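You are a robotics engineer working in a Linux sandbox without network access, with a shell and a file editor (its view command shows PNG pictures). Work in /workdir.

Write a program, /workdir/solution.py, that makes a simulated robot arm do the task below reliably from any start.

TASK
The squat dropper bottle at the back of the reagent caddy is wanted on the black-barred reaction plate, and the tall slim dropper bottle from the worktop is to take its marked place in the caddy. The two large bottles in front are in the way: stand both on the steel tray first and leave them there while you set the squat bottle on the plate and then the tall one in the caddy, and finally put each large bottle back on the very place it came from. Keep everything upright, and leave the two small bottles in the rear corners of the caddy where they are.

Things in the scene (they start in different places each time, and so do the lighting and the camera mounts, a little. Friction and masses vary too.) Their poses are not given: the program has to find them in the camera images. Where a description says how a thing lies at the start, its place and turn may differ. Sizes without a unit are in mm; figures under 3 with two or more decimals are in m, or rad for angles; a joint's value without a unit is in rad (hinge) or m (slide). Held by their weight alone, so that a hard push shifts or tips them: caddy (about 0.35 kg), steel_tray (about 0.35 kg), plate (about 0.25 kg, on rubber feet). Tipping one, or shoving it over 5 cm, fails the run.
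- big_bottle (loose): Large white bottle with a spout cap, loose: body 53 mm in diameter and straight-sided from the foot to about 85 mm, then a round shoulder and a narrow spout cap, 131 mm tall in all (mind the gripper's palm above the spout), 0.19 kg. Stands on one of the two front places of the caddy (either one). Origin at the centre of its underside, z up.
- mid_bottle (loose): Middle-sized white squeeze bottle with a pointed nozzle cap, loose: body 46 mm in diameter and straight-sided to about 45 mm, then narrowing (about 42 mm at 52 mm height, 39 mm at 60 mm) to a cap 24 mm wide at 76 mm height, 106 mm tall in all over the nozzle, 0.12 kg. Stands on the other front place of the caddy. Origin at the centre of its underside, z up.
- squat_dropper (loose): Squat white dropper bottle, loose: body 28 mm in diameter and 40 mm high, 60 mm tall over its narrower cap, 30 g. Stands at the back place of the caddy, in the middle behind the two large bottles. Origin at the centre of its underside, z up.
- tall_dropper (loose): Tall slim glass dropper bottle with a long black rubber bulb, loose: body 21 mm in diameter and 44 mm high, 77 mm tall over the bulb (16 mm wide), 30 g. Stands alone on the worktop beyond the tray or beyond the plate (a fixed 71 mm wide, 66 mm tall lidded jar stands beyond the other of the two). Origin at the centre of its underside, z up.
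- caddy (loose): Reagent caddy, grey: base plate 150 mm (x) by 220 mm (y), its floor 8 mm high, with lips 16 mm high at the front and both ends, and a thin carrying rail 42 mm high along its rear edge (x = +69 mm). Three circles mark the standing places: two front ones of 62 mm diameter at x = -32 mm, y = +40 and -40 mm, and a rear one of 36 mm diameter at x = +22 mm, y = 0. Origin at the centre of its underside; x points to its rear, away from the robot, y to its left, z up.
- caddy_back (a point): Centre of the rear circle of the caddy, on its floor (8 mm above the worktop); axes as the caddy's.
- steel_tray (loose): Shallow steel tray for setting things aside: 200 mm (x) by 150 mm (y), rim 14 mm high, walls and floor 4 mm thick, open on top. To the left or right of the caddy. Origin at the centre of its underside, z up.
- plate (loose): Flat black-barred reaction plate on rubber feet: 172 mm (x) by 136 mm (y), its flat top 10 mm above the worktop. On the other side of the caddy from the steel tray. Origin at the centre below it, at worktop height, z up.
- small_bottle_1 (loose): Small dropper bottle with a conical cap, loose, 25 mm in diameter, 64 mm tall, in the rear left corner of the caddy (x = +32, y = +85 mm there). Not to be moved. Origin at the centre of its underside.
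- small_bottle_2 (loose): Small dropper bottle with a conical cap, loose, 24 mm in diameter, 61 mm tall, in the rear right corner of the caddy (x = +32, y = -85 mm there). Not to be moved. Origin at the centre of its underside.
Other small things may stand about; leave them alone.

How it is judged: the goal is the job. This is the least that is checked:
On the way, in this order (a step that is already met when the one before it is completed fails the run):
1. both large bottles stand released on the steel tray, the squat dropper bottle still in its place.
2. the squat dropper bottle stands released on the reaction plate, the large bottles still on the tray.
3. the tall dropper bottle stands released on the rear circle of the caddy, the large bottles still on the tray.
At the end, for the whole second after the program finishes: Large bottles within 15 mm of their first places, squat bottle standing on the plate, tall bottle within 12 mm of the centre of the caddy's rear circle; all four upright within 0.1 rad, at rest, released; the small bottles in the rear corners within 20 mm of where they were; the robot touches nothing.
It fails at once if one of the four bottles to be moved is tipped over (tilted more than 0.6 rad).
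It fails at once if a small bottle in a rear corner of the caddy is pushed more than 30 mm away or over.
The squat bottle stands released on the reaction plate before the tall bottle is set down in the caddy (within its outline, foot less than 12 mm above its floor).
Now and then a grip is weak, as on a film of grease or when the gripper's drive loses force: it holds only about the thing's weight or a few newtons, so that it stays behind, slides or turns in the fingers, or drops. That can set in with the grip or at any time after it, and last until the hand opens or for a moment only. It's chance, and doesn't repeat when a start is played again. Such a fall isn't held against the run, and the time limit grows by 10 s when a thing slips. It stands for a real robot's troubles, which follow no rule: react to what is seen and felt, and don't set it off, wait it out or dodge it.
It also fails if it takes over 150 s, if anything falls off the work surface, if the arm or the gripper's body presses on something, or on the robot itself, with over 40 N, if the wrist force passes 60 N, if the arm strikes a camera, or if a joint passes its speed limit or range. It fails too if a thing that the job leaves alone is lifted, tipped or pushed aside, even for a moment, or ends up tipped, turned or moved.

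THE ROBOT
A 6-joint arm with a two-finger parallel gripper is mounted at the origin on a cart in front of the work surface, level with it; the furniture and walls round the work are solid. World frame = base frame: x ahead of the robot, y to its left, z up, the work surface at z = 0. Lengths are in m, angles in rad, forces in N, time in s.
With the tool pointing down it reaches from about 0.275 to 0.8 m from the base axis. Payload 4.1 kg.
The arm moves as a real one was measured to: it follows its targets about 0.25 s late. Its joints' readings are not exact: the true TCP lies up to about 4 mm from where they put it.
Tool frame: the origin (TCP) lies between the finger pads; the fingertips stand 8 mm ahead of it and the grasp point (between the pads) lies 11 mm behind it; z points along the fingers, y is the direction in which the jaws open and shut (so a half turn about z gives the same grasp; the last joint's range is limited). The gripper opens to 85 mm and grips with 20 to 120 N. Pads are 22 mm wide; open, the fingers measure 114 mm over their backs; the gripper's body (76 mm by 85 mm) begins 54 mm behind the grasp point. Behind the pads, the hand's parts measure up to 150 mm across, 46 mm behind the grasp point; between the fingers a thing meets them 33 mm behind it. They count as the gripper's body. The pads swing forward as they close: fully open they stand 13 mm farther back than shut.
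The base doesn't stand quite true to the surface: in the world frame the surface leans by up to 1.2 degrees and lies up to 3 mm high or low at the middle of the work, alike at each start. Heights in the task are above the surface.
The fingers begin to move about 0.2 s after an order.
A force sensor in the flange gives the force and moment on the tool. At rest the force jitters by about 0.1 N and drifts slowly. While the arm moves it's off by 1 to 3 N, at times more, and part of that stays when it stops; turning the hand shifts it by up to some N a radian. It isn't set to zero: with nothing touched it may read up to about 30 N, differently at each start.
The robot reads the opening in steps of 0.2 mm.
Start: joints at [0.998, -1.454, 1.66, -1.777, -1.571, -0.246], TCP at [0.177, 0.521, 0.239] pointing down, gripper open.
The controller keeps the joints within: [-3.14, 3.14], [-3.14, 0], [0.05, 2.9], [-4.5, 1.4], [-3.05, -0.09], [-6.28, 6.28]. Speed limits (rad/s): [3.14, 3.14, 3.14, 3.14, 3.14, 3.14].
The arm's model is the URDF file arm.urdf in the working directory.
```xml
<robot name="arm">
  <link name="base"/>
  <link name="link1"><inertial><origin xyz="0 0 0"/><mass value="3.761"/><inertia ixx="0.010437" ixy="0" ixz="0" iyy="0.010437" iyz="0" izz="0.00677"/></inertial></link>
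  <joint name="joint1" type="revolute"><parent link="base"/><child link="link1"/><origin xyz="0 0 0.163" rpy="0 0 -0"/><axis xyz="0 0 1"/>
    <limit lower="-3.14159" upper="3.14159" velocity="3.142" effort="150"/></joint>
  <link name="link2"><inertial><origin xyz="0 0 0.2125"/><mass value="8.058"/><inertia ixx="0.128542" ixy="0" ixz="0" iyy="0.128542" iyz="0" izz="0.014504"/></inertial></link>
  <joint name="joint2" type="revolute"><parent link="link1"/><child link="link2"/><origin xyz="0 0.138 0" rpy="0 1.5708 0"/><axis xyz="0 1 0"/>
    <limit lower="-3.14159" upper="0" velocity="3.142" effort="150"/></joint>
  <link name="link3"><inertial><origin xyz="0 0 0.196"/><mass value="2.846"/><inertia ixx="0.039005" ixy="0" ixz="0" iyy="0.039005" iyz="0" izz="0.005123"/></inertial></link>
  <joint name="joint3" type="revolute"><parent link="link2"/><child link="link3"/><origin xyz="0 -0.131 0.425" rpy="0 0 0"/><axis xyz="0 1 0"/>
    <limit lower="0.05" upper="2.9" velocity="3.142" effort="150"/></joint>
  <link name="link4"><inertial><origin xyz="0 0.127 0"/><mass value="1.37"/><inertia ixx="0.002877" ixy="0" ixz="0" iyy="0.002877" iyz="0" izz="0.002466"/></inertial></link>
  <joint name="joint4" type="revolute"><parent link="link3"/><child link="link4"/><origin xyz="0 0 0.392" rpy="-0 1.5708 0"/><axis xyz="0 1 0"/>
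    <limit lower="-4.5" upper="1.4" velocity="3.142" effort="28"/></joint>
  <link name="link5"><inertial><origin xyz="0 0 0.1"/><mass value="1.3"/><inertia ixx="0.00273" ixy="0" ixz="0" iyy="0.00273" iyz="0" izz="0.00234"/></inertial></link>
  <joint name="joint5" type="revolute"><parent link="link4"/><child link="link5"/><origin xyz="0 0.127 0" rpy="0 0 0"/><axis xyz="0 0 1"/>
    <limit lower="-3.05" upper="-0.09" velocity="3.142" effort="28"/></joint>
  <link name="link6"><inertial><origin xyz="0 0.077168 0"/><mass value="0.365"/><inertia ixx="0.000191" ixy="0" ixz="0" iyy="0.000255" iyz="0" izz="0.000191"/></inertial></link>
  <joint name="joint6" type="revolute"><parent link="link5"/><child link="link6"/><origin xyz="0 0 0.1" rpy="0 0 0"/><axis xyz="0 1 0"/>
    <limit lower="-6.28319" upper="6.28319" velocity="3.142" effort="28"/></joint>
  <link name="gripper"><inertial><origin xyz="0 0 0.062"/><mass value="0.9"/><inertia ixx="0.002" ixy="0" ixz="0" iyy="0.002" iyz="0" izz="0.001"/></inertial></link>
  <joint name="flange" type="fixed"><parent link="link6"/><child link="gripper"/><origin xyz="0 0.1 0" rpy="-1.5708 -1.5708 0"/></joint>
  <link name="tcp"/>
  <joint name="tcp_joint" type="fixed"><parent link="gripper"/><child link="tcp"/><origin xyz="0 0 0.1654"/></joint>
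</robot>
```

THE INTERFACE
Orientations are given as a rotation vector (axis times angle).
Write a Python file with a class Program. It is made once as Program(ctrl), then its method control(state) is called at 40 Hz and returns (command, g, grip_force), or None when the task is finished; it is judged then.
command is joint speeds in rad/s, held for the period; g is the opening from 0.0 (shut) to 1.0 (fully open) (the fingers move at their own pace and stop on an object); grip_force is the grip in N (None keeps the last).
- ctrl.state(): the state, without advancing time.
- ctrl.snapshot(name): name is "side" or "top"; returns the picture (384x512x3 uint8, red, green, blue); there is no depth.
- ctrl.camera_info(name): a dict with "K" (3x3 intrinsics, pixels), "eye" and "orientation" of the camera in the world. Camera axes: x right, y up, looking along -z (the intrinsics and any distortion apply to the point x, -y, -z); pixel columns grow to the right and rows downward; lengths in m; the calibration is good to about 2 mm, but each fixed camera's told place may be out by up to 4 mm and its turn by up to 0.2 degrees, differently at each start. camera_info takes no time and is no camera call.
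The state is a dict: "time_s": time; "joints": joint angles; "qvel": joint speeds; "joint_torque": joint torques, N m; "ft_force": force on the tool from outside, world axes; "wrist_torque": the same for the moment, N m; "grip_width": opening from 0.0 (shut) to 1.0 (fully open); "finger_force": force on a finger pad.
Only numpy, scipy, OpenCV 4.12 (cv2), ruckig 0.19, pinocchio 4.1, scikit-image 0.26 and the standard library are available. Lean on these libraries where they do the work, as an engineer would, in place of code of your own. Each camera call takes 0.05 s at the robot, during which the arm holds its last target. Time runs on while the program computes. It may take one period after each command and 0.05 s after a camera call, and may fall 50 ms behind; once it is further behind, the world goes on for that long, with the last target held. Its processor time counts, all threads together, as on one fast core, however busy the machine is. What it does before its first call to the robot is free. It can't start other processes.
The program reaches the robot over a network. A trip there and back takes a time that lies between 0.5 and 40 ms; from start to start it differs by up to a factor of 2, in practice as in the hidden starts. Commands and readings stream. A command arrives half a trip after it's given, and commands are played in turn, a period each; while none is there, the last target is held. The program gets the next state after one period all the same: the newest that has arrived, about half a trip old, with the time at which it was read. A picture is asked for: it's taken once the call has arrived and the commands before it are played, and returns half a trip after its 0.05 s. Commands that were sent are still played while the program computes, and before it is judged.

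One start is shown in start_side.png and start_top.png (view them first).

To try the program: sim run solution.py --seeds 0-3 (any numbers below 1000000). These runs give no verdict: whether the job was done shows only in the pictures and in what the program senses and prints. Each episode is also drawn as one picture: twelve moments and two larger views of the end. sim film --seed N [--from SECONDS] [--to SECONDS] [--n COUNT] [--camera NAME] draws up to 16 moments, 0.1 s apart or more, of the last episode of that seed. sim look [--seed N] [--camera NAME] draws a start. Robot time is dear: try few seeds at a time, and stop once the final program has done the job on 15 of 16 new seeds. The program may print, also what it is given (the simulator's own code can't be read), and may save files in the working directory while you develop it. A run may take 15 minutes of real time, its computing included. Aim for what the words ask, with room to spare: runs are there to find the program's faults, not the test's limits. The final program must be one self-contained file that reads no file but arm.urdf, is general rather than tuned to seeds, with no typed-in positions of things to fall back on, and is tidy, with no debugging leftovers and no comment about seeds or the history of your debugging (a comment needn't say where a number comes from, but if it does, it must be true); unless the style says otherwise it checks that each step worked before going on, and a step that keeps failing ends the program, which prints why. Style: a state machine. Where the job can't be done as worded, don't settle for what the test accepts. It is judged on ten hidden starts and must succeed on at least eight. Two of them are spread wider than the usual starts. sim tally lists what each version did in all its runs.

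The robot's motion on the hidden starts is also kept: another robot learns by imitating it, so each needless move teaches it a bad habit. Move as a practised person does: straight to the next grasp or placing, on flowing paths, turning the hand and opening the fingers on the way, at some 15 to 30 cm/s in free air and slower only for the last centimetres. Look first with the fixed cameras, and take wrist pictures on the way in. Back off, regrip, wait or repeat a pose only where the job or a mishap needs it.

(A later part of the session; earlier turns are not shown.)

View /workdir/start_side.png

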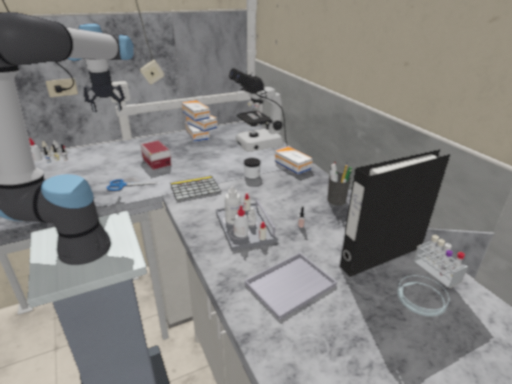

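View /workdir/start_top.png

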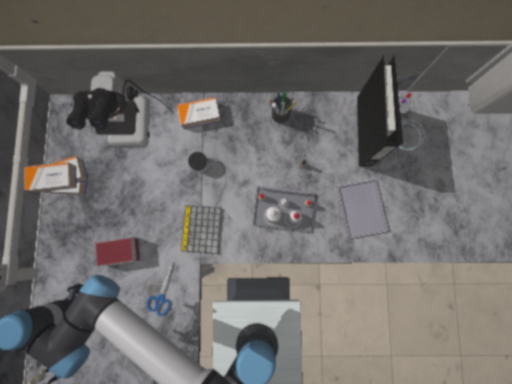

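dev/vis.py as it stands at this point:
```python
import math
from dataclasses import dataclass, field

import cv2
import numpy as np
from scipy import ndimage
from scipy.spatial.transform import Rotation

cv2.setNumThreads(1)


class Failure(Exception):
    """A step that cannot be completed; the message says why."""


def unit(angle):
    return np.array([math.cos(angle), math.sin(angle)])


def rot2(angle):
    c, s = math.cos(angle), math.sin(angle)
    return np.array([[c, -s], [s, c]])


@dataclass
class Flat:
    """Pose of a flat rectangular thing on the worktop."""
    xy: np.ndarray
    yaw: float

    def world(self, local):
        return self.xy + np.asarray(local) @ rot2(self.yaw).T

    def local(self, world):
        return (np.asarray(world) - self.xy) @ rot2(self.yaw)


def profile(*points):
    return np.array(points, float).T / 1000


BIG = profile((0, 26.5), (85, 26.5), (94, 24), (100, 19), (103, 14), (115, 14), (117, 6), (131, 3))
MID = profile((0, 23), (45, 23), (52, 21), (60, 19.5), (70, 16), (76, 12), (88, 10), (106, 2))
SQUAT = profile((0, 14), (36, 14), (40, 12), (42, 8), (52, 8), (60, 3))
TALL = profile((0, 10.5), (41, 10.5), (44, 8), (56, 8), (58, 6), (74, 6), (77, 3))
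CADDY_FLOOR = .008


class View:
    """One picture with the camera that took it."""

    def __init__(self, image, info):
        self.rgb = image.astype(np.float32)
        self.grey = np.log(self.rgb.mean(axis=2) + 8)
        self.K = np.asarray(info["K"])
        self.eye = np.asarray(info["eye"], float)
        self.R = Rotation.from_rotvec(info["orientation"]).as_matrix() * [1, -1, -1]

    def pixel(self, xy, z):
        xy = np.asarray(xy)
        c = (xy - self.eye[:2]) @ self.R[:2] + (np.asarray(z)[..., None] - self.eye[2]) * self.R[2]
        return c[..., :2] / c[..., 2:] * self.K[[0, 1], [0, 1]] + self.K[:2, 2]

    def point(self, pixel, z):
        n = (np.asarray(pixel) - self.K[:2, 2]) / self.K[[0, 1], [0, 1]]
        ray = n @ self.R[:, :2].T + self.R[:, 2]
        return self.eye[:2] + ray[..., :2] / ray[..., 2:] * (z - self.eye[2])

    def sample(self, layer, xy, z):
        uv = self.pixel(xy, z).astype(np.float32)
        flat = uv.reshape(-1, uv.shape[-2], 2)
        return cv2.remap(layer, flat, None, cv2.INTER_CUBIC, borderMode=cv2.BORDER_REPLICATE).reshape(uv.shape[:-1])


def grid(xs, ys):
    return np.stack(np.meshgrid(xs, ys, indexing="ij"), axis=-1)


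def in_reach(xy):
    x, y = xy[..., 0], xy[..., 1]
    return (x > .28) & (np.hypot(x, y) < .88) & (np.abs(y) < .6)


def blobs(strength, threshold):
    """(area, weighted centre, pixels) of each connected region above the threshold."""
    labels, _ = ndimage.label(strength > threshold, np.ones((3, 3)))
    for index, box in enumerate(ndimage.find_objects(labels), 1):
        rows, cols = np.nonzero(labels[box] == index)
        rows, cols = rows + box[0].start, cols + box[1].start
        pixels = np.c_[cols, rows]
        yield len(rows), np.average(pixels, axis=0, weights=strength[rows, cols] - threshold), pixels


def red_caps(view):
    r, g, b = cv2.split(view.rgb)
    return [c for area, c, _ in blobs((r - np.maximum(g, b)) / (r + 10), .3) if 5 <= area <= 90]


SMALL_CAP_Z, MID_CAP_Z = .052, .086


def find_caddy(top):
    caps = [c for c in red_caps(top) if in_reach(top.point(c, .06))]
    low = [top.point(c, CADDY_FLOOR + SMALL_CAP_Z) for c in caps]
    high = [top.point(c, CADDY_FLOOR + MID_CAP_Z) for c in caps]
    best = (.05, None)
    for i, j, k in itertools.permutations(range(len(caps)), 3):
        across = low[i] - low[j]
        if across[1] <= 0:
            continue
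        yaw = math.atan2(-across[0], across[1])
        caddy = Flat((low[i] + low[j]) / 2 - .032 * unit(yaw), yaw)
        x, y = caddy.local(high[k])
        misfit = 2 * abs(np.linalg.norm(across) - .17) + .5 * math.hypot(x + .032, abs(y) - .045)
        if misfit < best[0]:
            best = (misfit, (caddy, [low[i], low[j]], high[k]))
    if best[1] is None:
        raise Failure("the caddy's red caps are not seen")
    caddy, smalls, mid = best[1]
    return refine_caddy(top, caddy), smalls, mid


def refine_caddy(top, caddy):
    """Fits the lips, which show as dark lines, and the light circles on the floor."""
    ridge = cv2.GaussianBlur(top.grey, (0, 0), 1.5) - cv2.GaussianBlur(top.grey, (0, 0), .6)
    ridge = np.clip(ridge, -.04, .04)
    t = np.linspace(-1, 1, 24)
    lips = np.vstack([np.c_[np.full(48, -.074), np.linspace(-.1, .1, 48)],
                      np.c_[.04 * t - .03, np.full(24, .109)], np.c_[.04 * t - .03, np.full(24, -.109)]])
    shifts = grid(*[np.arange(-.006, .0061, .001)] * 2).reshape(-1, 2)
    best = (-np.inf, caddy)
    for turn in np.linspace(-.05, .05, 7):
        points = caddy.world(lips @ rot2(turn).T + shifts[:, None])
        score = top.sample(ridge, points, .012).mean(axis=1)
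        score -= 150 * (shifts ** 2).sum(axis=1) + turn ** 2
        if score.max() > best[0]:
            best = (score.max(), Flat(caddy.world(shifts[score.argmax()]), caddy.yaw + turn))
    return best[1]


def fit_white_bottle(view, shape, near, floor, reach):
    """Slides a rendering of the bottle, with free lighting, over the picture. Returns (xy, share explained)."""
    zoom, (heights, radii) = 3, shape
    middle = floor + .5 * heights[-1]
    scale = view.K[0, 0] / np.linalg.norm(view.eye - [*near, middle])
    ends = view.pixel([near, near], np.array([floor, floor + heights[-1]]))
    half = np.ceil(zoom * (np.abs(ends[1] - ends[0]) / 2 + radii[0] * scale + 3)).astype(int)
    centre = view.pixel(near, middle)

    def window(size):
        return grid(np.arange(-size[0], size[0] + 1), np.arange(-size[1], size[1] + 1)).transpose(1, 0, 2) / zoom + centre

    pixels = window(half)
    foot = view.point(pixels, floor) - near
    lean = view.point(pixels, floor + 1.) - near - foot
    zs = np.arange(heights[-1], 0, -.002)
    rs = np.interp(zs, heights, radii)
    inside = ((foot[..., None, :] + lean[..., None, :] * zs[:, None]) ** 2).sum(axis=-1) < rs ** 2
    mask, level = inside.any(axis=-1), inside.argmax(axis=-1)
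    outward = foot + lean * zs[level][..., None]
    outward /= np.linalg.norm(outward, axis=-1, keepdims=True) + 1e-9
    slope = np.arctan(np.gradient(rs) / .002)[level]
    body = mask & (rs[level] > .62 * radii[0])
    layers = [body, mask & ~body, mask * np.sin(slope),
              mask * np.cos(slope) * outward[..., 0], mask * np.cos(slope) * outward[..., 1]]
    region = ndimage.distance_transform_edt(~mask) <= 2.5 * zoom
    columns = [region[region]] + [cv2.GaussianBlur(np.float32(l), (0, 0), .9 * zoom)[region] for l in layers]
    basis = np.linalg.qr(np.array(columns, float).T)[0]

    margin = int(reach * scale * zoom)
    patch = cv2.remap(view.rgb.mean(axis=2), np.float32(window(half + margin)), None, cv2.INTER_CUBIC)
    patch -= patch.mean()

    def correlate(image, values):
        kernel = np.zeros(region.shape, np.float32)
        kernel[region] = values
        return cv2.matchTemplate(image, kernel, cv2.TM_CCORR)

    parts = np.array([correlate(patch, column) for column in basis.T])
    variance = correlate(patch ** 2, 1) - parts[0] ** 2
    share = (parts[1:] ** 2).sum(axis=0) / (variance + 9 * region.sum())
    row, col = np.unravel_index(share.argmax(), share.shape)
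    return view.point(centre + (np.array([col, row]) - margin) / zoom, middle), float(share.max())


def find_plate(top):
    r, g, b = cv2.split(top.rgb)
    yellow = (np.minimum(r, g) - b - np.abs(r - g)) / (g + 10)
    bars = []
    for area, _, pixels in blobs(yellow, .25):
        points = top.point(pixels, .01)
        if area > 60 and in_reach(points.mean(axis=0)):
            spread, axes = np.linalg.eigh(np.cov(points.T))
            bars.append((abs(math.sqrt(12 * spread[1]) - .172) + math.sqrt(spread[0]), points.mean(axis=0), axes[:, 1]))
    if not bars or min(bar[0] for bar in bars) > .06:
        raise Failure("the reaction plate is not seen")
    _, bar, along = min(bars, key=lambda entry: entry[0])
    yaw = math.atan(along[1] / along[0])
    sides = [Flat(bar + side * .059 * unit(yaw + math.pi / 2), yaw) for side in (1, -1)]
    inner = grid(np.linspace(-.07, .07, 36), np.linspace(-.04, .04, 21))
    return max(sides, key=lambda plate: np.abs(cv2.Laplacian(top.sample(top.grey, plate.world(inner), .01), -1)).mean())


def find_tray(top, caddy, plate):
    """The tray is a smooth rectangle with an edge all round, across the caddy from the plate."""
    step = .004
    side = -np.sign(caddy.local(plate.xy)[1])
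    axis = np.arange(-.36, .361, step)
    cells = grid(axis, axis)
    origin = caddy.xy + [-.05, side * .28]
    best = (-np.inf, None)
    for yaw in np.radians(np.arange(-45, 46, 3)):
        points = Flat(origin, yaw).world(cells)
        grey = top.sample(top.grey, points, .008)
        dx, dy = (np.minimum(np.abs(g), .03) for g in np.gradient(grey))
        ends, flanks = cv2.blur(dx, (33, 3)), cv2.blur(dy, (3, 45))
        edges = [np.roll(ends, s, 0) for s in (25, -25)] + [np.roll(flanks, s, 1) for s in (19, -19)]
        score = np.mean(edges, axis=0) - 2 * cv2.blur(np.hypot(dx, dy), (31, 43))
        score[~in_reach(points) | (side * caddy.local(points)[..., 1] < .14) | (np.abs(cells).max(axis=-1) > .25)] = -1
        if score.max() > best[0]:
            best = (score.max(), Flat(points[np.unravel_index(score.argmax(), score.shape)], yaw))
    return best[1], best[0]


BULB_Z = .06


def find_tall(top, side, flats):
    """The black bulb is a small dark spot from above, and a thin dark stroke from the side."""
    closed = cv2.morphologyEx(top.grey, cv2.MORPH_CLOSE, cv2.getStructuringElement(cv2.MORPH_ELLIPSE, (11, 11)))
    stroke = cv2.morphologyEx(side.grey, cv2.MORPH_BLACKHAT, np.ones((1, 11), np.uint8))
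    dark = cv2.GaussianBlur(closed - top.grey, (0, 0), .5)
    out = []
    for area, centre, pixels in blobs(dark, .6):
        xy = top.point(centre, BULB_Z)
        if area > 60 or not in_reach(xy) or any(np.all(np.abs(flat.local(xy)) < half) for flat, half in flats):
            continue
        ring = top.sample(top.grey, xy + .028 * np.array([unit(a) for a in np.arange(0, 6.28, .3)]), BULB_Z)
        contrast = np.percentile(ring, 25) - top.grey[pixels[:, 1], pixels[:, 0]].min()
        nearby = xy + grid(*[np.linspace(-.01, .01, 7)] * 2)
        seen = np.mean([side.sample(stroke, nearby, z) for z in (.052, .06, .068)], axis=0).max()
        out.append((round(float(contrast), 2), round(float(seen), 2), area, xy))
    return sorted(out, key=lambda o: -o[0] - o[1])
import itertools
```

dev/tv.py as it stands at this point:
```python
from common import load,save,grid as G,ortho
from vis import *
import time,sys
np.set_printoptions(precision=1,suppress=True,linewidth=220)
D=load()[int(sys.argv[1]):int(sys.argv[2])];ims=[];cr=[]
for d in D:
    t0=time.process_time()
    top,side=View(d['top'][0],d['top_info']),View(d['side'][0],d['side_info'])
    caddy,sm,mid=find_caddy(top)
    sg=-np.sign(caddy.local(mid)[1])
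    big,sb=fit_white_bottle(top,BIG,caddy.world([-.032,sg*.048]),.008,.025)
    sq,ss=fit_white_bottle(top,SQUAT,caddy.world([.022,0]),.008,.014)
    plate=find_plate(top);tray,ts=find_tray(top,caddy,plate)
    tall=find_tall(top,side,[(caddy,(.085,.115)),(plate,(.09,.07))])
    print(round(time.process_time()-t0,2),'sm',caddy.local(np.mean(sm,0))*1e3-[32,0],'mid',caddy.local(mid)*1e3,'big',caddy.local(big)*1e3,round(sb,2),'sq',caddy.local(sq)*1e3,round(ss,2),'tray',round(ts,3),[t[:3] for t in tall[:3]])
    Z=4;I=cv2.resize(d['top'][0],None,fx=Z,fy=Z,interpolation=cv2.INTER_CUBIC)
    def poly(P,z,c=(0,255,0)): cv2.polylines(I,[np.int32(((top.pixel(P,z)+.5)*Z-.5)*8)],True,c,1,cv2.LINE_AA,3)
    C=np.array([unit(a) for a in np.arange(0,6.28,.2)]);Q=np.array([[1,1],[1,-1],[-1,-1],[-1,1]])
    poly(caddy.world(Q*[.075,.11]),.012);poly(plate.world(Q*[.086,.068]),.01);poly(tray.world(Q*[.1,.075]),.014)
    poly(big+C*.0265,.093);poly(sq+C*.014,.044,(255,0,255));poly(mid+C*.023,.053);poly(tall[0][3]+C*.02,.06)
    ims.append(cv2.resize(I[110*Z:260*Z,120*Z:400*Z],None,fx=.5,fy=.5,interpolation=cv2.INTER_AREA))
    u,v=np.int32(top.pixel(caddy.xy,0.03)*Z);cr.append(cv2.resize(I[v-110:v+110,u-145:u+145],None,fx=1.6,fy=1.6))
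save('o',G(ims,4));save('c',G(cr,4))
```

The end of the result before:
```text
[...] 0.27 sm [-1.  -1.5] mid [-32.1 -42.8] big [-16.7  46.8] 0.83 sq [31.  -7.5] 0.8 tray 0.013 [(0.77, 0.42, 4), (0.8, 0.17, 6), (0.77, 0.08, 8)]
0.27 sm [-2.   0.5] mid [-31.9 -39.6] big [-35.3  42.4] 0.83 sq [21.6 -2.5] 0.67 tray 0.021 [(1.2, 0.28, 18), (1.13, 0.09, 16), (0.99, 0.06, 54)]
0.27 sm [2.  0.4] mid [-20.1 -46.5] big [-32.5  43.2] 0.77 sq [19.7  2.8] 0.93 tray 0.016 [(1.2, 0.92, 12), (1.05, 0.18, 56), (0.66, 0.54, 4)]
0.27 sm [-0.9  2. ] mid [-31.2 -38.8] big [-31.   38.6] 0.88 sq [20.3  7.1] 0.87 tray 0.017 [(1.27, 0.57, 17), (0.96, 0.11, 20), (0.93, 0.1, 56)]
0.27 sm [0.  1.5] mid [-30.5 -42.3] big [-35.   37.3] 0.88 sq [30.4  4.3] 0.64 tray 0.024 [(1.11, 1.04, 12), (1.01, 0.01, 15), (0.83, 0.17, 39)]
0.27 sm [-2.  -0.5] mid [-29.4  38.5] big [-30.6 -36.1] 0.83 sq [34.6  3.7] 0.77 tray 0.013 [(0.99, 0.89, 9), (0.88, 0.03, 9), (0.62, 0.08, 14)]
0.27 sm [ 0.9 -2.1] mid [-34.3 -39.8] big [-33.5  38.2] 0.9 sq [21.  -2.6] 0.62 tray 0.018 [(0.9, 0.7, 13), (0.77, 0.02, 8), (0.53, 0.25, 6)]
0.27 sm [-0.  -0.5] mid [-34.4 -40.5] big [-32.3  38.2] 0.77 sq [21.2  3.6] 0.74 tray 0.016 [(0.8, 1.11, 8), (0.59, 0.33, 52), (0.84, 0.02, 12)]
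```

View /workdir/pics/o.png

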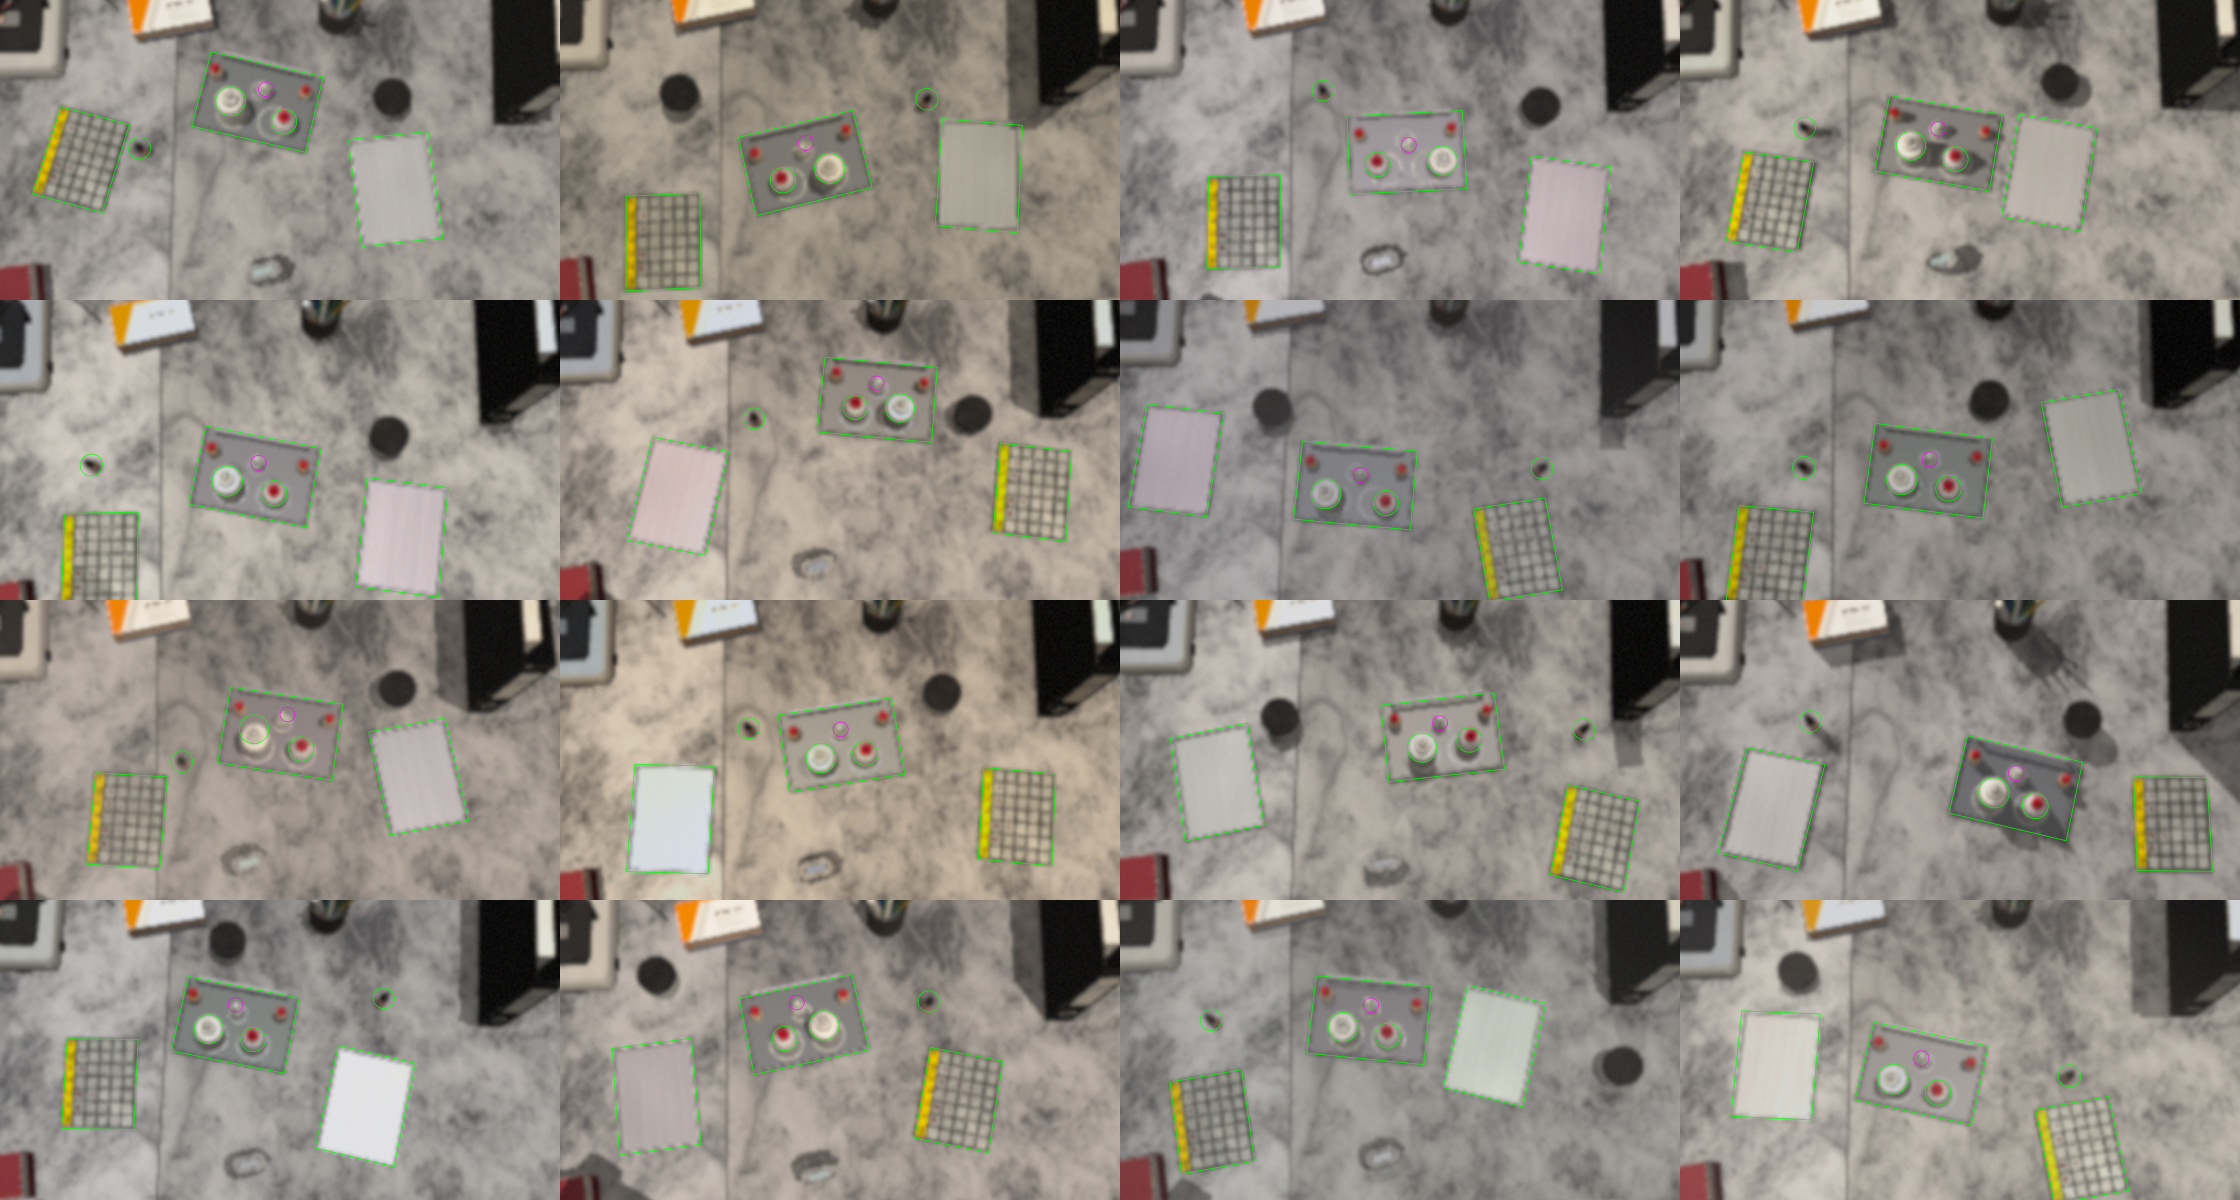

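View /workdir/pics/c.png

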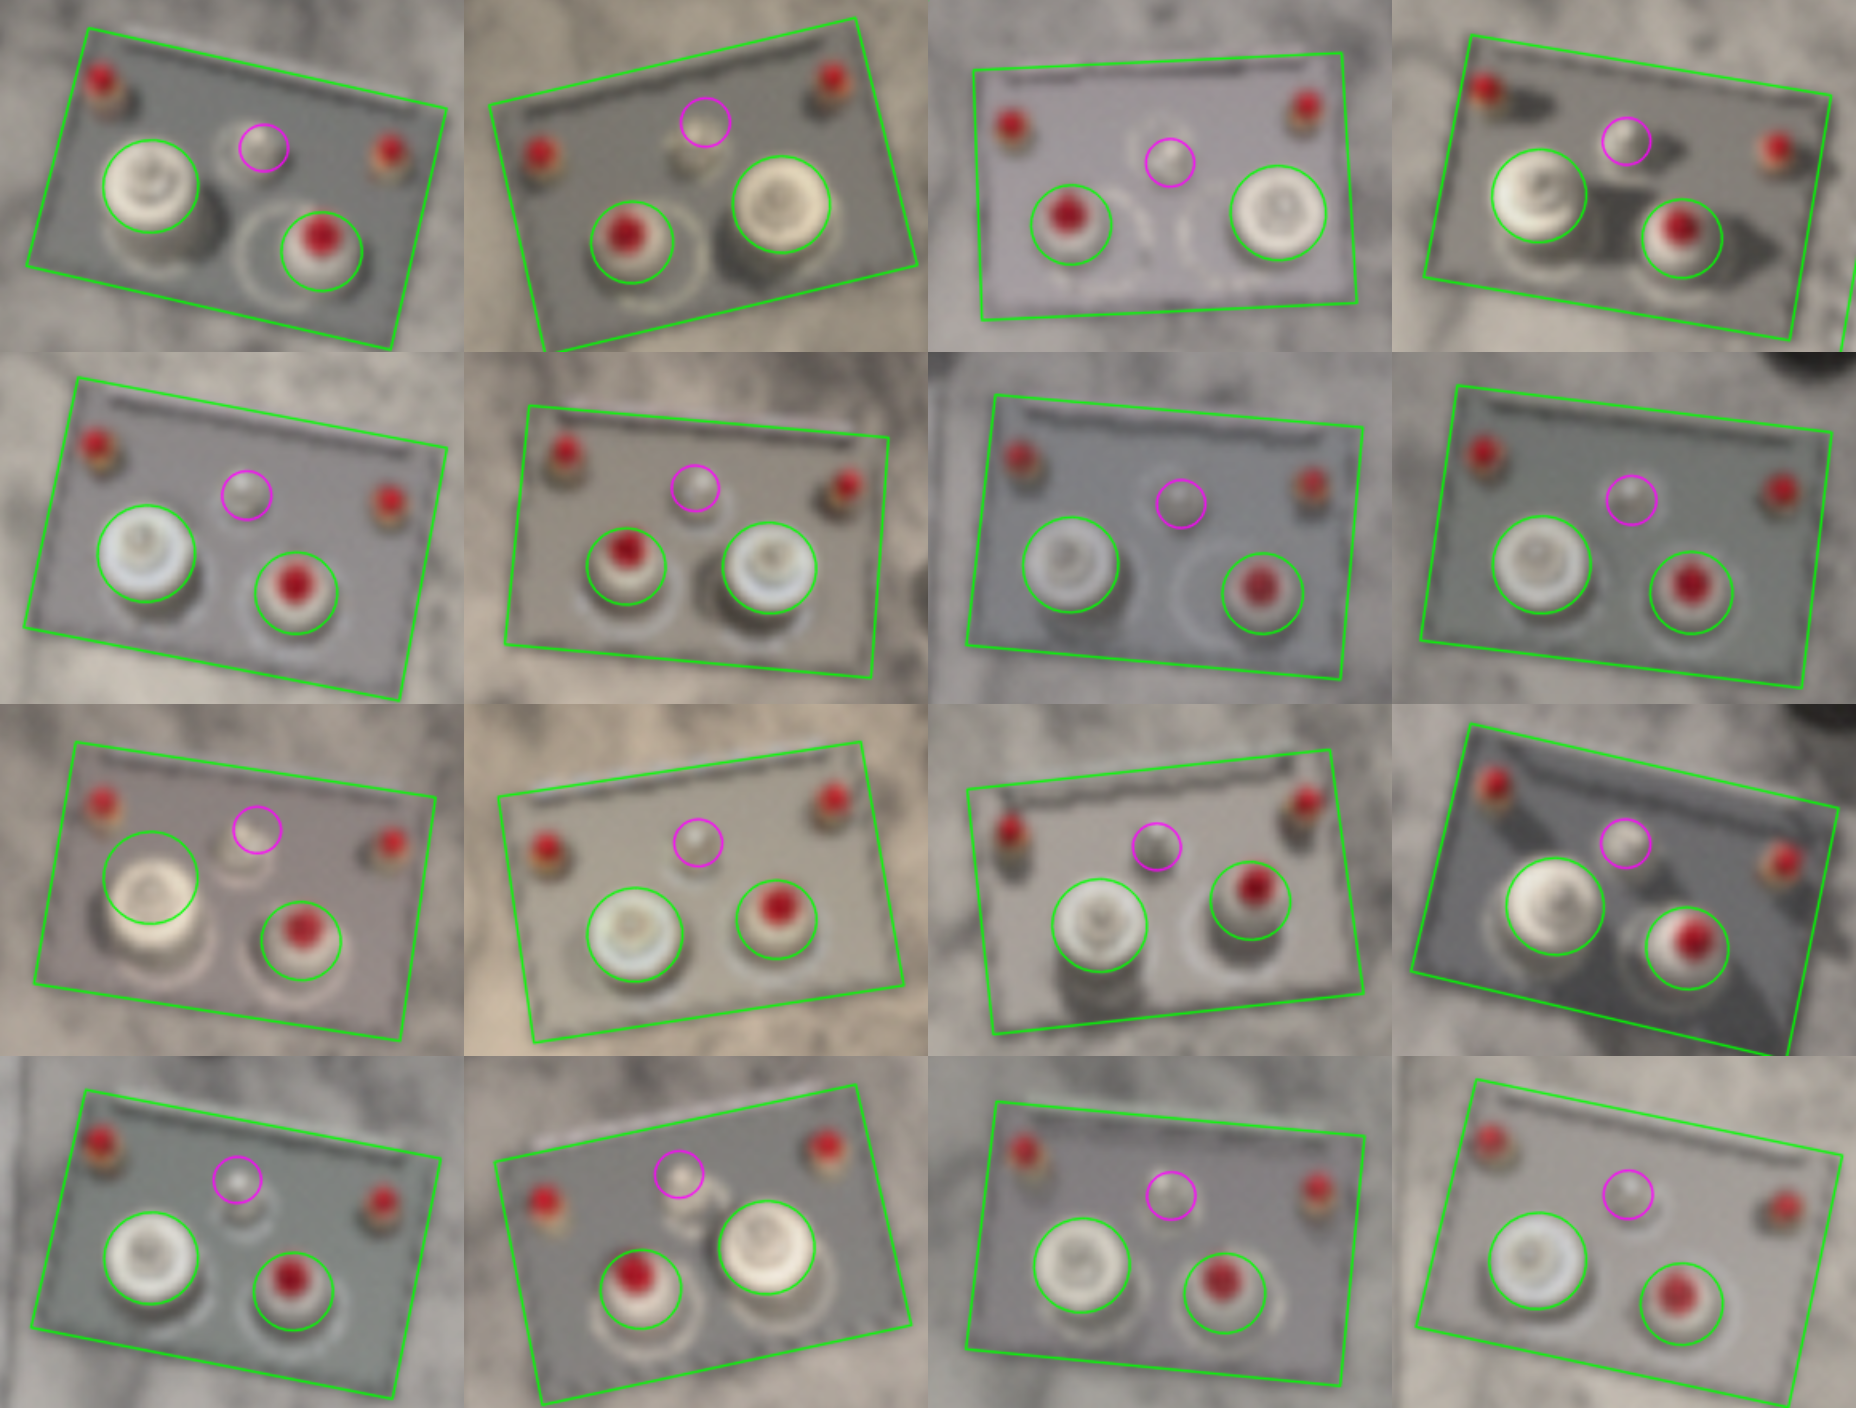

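```bash
cd /workdir/dev; python3 - <<'E'
s=open('vis.py').read()
a=s.index('def fit_white_bottle'); b=s.index('def find_plate')
new='''def circle(count):
    angles = np.linspace(0, 2 * math.pi, count, endpoint=False)
    return np.c_[np.cos(angles), np.sin(angles)]


def peak(score, cells):
    return cells[np.unravel_index(score.argmax(), score.shape)]


def find_big(view, near, floor, reach):
    """The big bottle's shoulder is a bright ring with a sharp outer edge. Returns (xy, contrast)."""
    for half, step in ((reach, .003), (.003, .0005)):
        cells = near + grid(*[np.arange(-half, half + 1e-6, step)] * 2)
        inner, outer = (view.sample(view.grey, cells[..., None, :] + r * circle(32), floor + .088) for r in (.0225, .0295))
        score = np.tanh((inner - outer) / .3).mean(axis=-1)
        near = peak(score, cells)
    return near, float(score.max())


def trace(shape, foot, lean, step=.002):
    """Follows rays foot + lean * z down onto a bottle at the origin. Returns (hit, height, normal)."""
    heights, radii = shape
    zs = np.arange(heights[-1], 0, -step)
    rs = np.interp(zs, heights, radii)
    a, b, c = ((u * v).sum(axis=-1)[..., None] for u, v in ((lean, lean), (lean, foot), (foot, foot)))
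    inside = (a * zs + 2 * b) * zs + c < rs ** 2
    level = inside.argmax(axis=-1)
    outward = foot + lean * zs[level][..., None]
    outward /= np.linalg.norm(outward, axis=-1, keepdims=True) + 1e-9
    slope = np.arctan(np.gradient(rs) / step)[level][..., None]
    return inside.any(axis=-1), zs[level], np.concatenate([outward * np.cos(slope), np.sin(slope)], axis=-1)


def covered(points, bottles, lean, grow=0.):
    """Which points of the floor have a bottle between them and the direction (lean, 1)."""
    hit = False
    for xy, (heights, radii) in bottles:
        foot = points - xy
        tall = np.interp(-.5 * radii[0], -radii, heights)
        z = np.clip(-(foot * lean).sum(axis=-1) / ((lean ** 2).sum(axis=-1) + 1e-9), 0, tall)
        hit = hit | (((foot + lean * z[..., None]) ** 2).sum(axis=-1) < (np.interp(.85 * z, heights, radii) + grow) ** 2)
    return hit


def find_light(top, caddy, bottles):
    """The slant towards the lamp, from the bottles' shadows on the caddy's floor."""
    points = caddy.world(grid(np.arange(-.066, .05, .004), np.arange(-.1, .101, .004))).reshape(-1, 2)
    points = points[~covered(points, bottles, (top.eye[:2] - points) / top.eye[2], .003)]
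    grey = top.sample(top.grey, points, CADDY_FLOOR)
    dark = np.clip(np.percentile(grey, 70) - grey, 0, .4)
    dark -= dark.mean()
    slant = np.zeros(2)
    for half, step in ((1., .2), (.15, .05)):
        slants = slant + grid(*[np.arange(-half, half + 1e-6, step)] * 2)
        shade = covered(points, bottles, slants[..., None, :])
        slant = peak((shade * dark).sum(axis=-1) / np.sqrt(shade.sum(axis=-1) + 20), slants)
    return slant


def find_squat(top, caddy, others, slant):
    """Slides a rendering of the squat bottle and its shadow over the caddy's floor."""
    step, reach = .001, 14
    near = caddy.world(BACK)
    local = grid(*[np.arange(-.058, .0581, step)] * 2)
    points = near + local
    lean = (top.eye[:2] - near) / top.eye[2]

    def blur(layer):
        return cv2.GaussianBlur(np.float32(layer), (0, 0), .0033 / step)

    image = top.sample(top.rgb.mean(axis=2), points, CADDY_FLOOR)
    valid = ~covered(points, others, (top.eye[:2] - points) / top.eye[2], .007) & (caddy.local(points)[..., 0] < .056)
    shadows = covered(points, others, slant)
    rings = sum(np.abs(np.linalg.norm(points - caddy.world(c), axis=-1) - r) < .001 for c, r in CIRCLES) > 0
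    hit, height, normal = trace(SQUAT, local, np.broadcast_to(lean, local.shape))
    light = np.append(slant, 1) / math.hypot(*slant, 1)
    own = covered(local, [(np.zeros(2), SQUAT)], slant)
    bottle = [blur(l) for l in (hit, hit * np.maximum(normal @ light, 0), hit * normal[..., 2], hit & (height > .041))]
    sparse = (slice(None, None, 3),) * 2
    valid = valid[sparse]

    def misfit(shift):
        def moved(layer):
            return np.roll(layer, shift, (0, 1))
        free = ~moved(hit)
        layers = [np.ones_like(image), blur(rings & free), blur((shadows | moved(own)) & free)] + [moved(l) for l in bottle]
        A = np.array([l[sparse][valid] for l in layers]).T
        y = image[sparse][valid]
        return np.mean((A @ np.linalg.lstsq(A, y, rcond=None)[0] - y) ** 2)

    shift = min(itertools.product(range(-reach + 2, reach, 3), repeat=2), key=misfit)
    shift = min(itertools.product(*(range(s - 2, s + 3) for s in shift)), key=misfit)
    return near + np.array(shift) * step, misfit(shift) ** .5


'''
s=s[:a]+new+s[b:]
s=s.replace("CADDY_FLOOR = .008","CADDY_FLOOR = .008\nSMALL = profile((0, 12.5), (38, 12.5), (42, 8), (52, 7), (64, 2))\nBACK=(.022,0)\nCIRCLES=[((-.032,.04),.031),((-.032,-.04),.031),(BACK,.018)]")
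open('vis.py','w').write(s)
s=open('tv.py').read()
s=s.replace("fit_white_bottle(top,BIG,caddy.world([-.032,sg*.048]),.008,.025)","find_big(top,caddy.world([-.032,sg*.048]),.008,.03)")
s=s.replace("sq,ss=fit_white_bottle(top,SQUAT,caddy.world([.022,0]),.008,.014)","oth=[(big,BIG),(mid,MID)]+[(p,SMALL) for p in sm];sl=find_light(top,caddy,oth+[(caddy.world(BACK),SQUAT)]);sq,ss=find_squat(top,caddy,oth,sl)")
s=s.replace("[t[:3] for t in tall[:3]]","sl*10").replace("poly(sq+C*.014,.044,(255,0,255))","poly(sq+C*.014,.044,(255,0,255));poly(sq+C*.0005,.064,(255,0,255))")
open('tv.py','w').write(s)
E
python3 tv.py 0 16
```

View /workdir/pics/c.png

```text
0.26 sm [-1.   1.5] mid [-35.9 -59.4] big [-29.5  41.4] 0.82 sq [17.7 -8.2] 6.55 tray 0.015 [-0.   2.5]
0.27 sm [ 1.  -1.4] mid [-28.5  45. ] big [-32.9 -40.6] 0.83 sq [20.   0.4] 3.74 tray 0.015 [ 1.5 -2. ]
0.23 sm [1.  0.5] mid [-26.9  54. ] big [-31.5 -63. ] 0.64 sq [10.9 -3.6] 4.09 tray 0.015 [-9.5 11.5]
0.23 sm [-0.9  2. ] mid [-32.5 -38.9] big [-29.1  44. ] 0.73 sq [22.4  3.1] 8.47 tray 0.014 [-0.  5.]
0.24 sm [-2.  1.] mid [-30.3 -41.5] big [-28.6  42.1] 0.79 sq [22.  0.] 3.87 tray 0.013 [-9.   0.5]
0.3 sm [-1. -0.] mid [-30.6  41.5] big [-34.9 -39.8] 0.78 sq [22.5  4.1] 4.15 tray 0.017 [-1. -2.]
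0.25 sm [ 0. -0.] mid [-32.9 -61.6] big [-30.3  44.6] 0.68 sq [15.6 -9.5] 2.13 tray 0.017 [ 2.5 -0. ]
0.24 sm [-2.  0.] mid [-32.9 -40.9] big [-31.   41.1] 0.82 sq [23.   0.1] 3.23 tray 0.013 [ -9.5 -11.5]
0.23 sm [-1.  -1.5] mid [-32.1 -42.8] big [-32.6  43.3] 0.79 sq [23.2  4.3] 3.25 tray 0.013 [-1. -2.]
0.23 sm [-2.   0.5] mid [-31.9 -39.6] big [-36.2  43. ] 0.69 sq [23.9 -1.2] 3.98 tray 0.021 [-1.5  2. ]
0.23 sm [2.  0.4] mid [-20.1 -46.5] big [-30.7  42.3] 0.62 sq [20.5  4.2] 4.18 tray 0.016 [ 3. -0.]
0.23 sm [-0.9  2. ] mid [-31.2 -38.8] big [-29.9  40.8] 0.85 sq [23.2  8.5] 10.01 tray 0.017 [10.  8.]
0.23 sm [0.  1.5] mid [-30.5 -42.3] big [-35.2  37.3] 0.84 sq [25.6  2.7] 3.55 tray 0.024 [ 1. -2.]
0.23 sm [-2.  -0.5] mid [-29.4  38.5] big [-31.1 -35.4] 0.84 sq [25.3  1.4] 5.55 tray 0.013 [-2.5 -2. ]
0.24 sm [ 0.9 -2.1] mid [-34.3 -39.8] big [-32.5  39.4] 0.74 sq [23.7  2.2] 3.74 tray 0.018 [3.5 0.5]
0.24 sm [-0.  -0.5] mid [-34.4 -40.5] big [-33.8  37.9] 0.73 sq [22.5  2.2] 3.31 tray 0.016 [-0.  -2.5]
```

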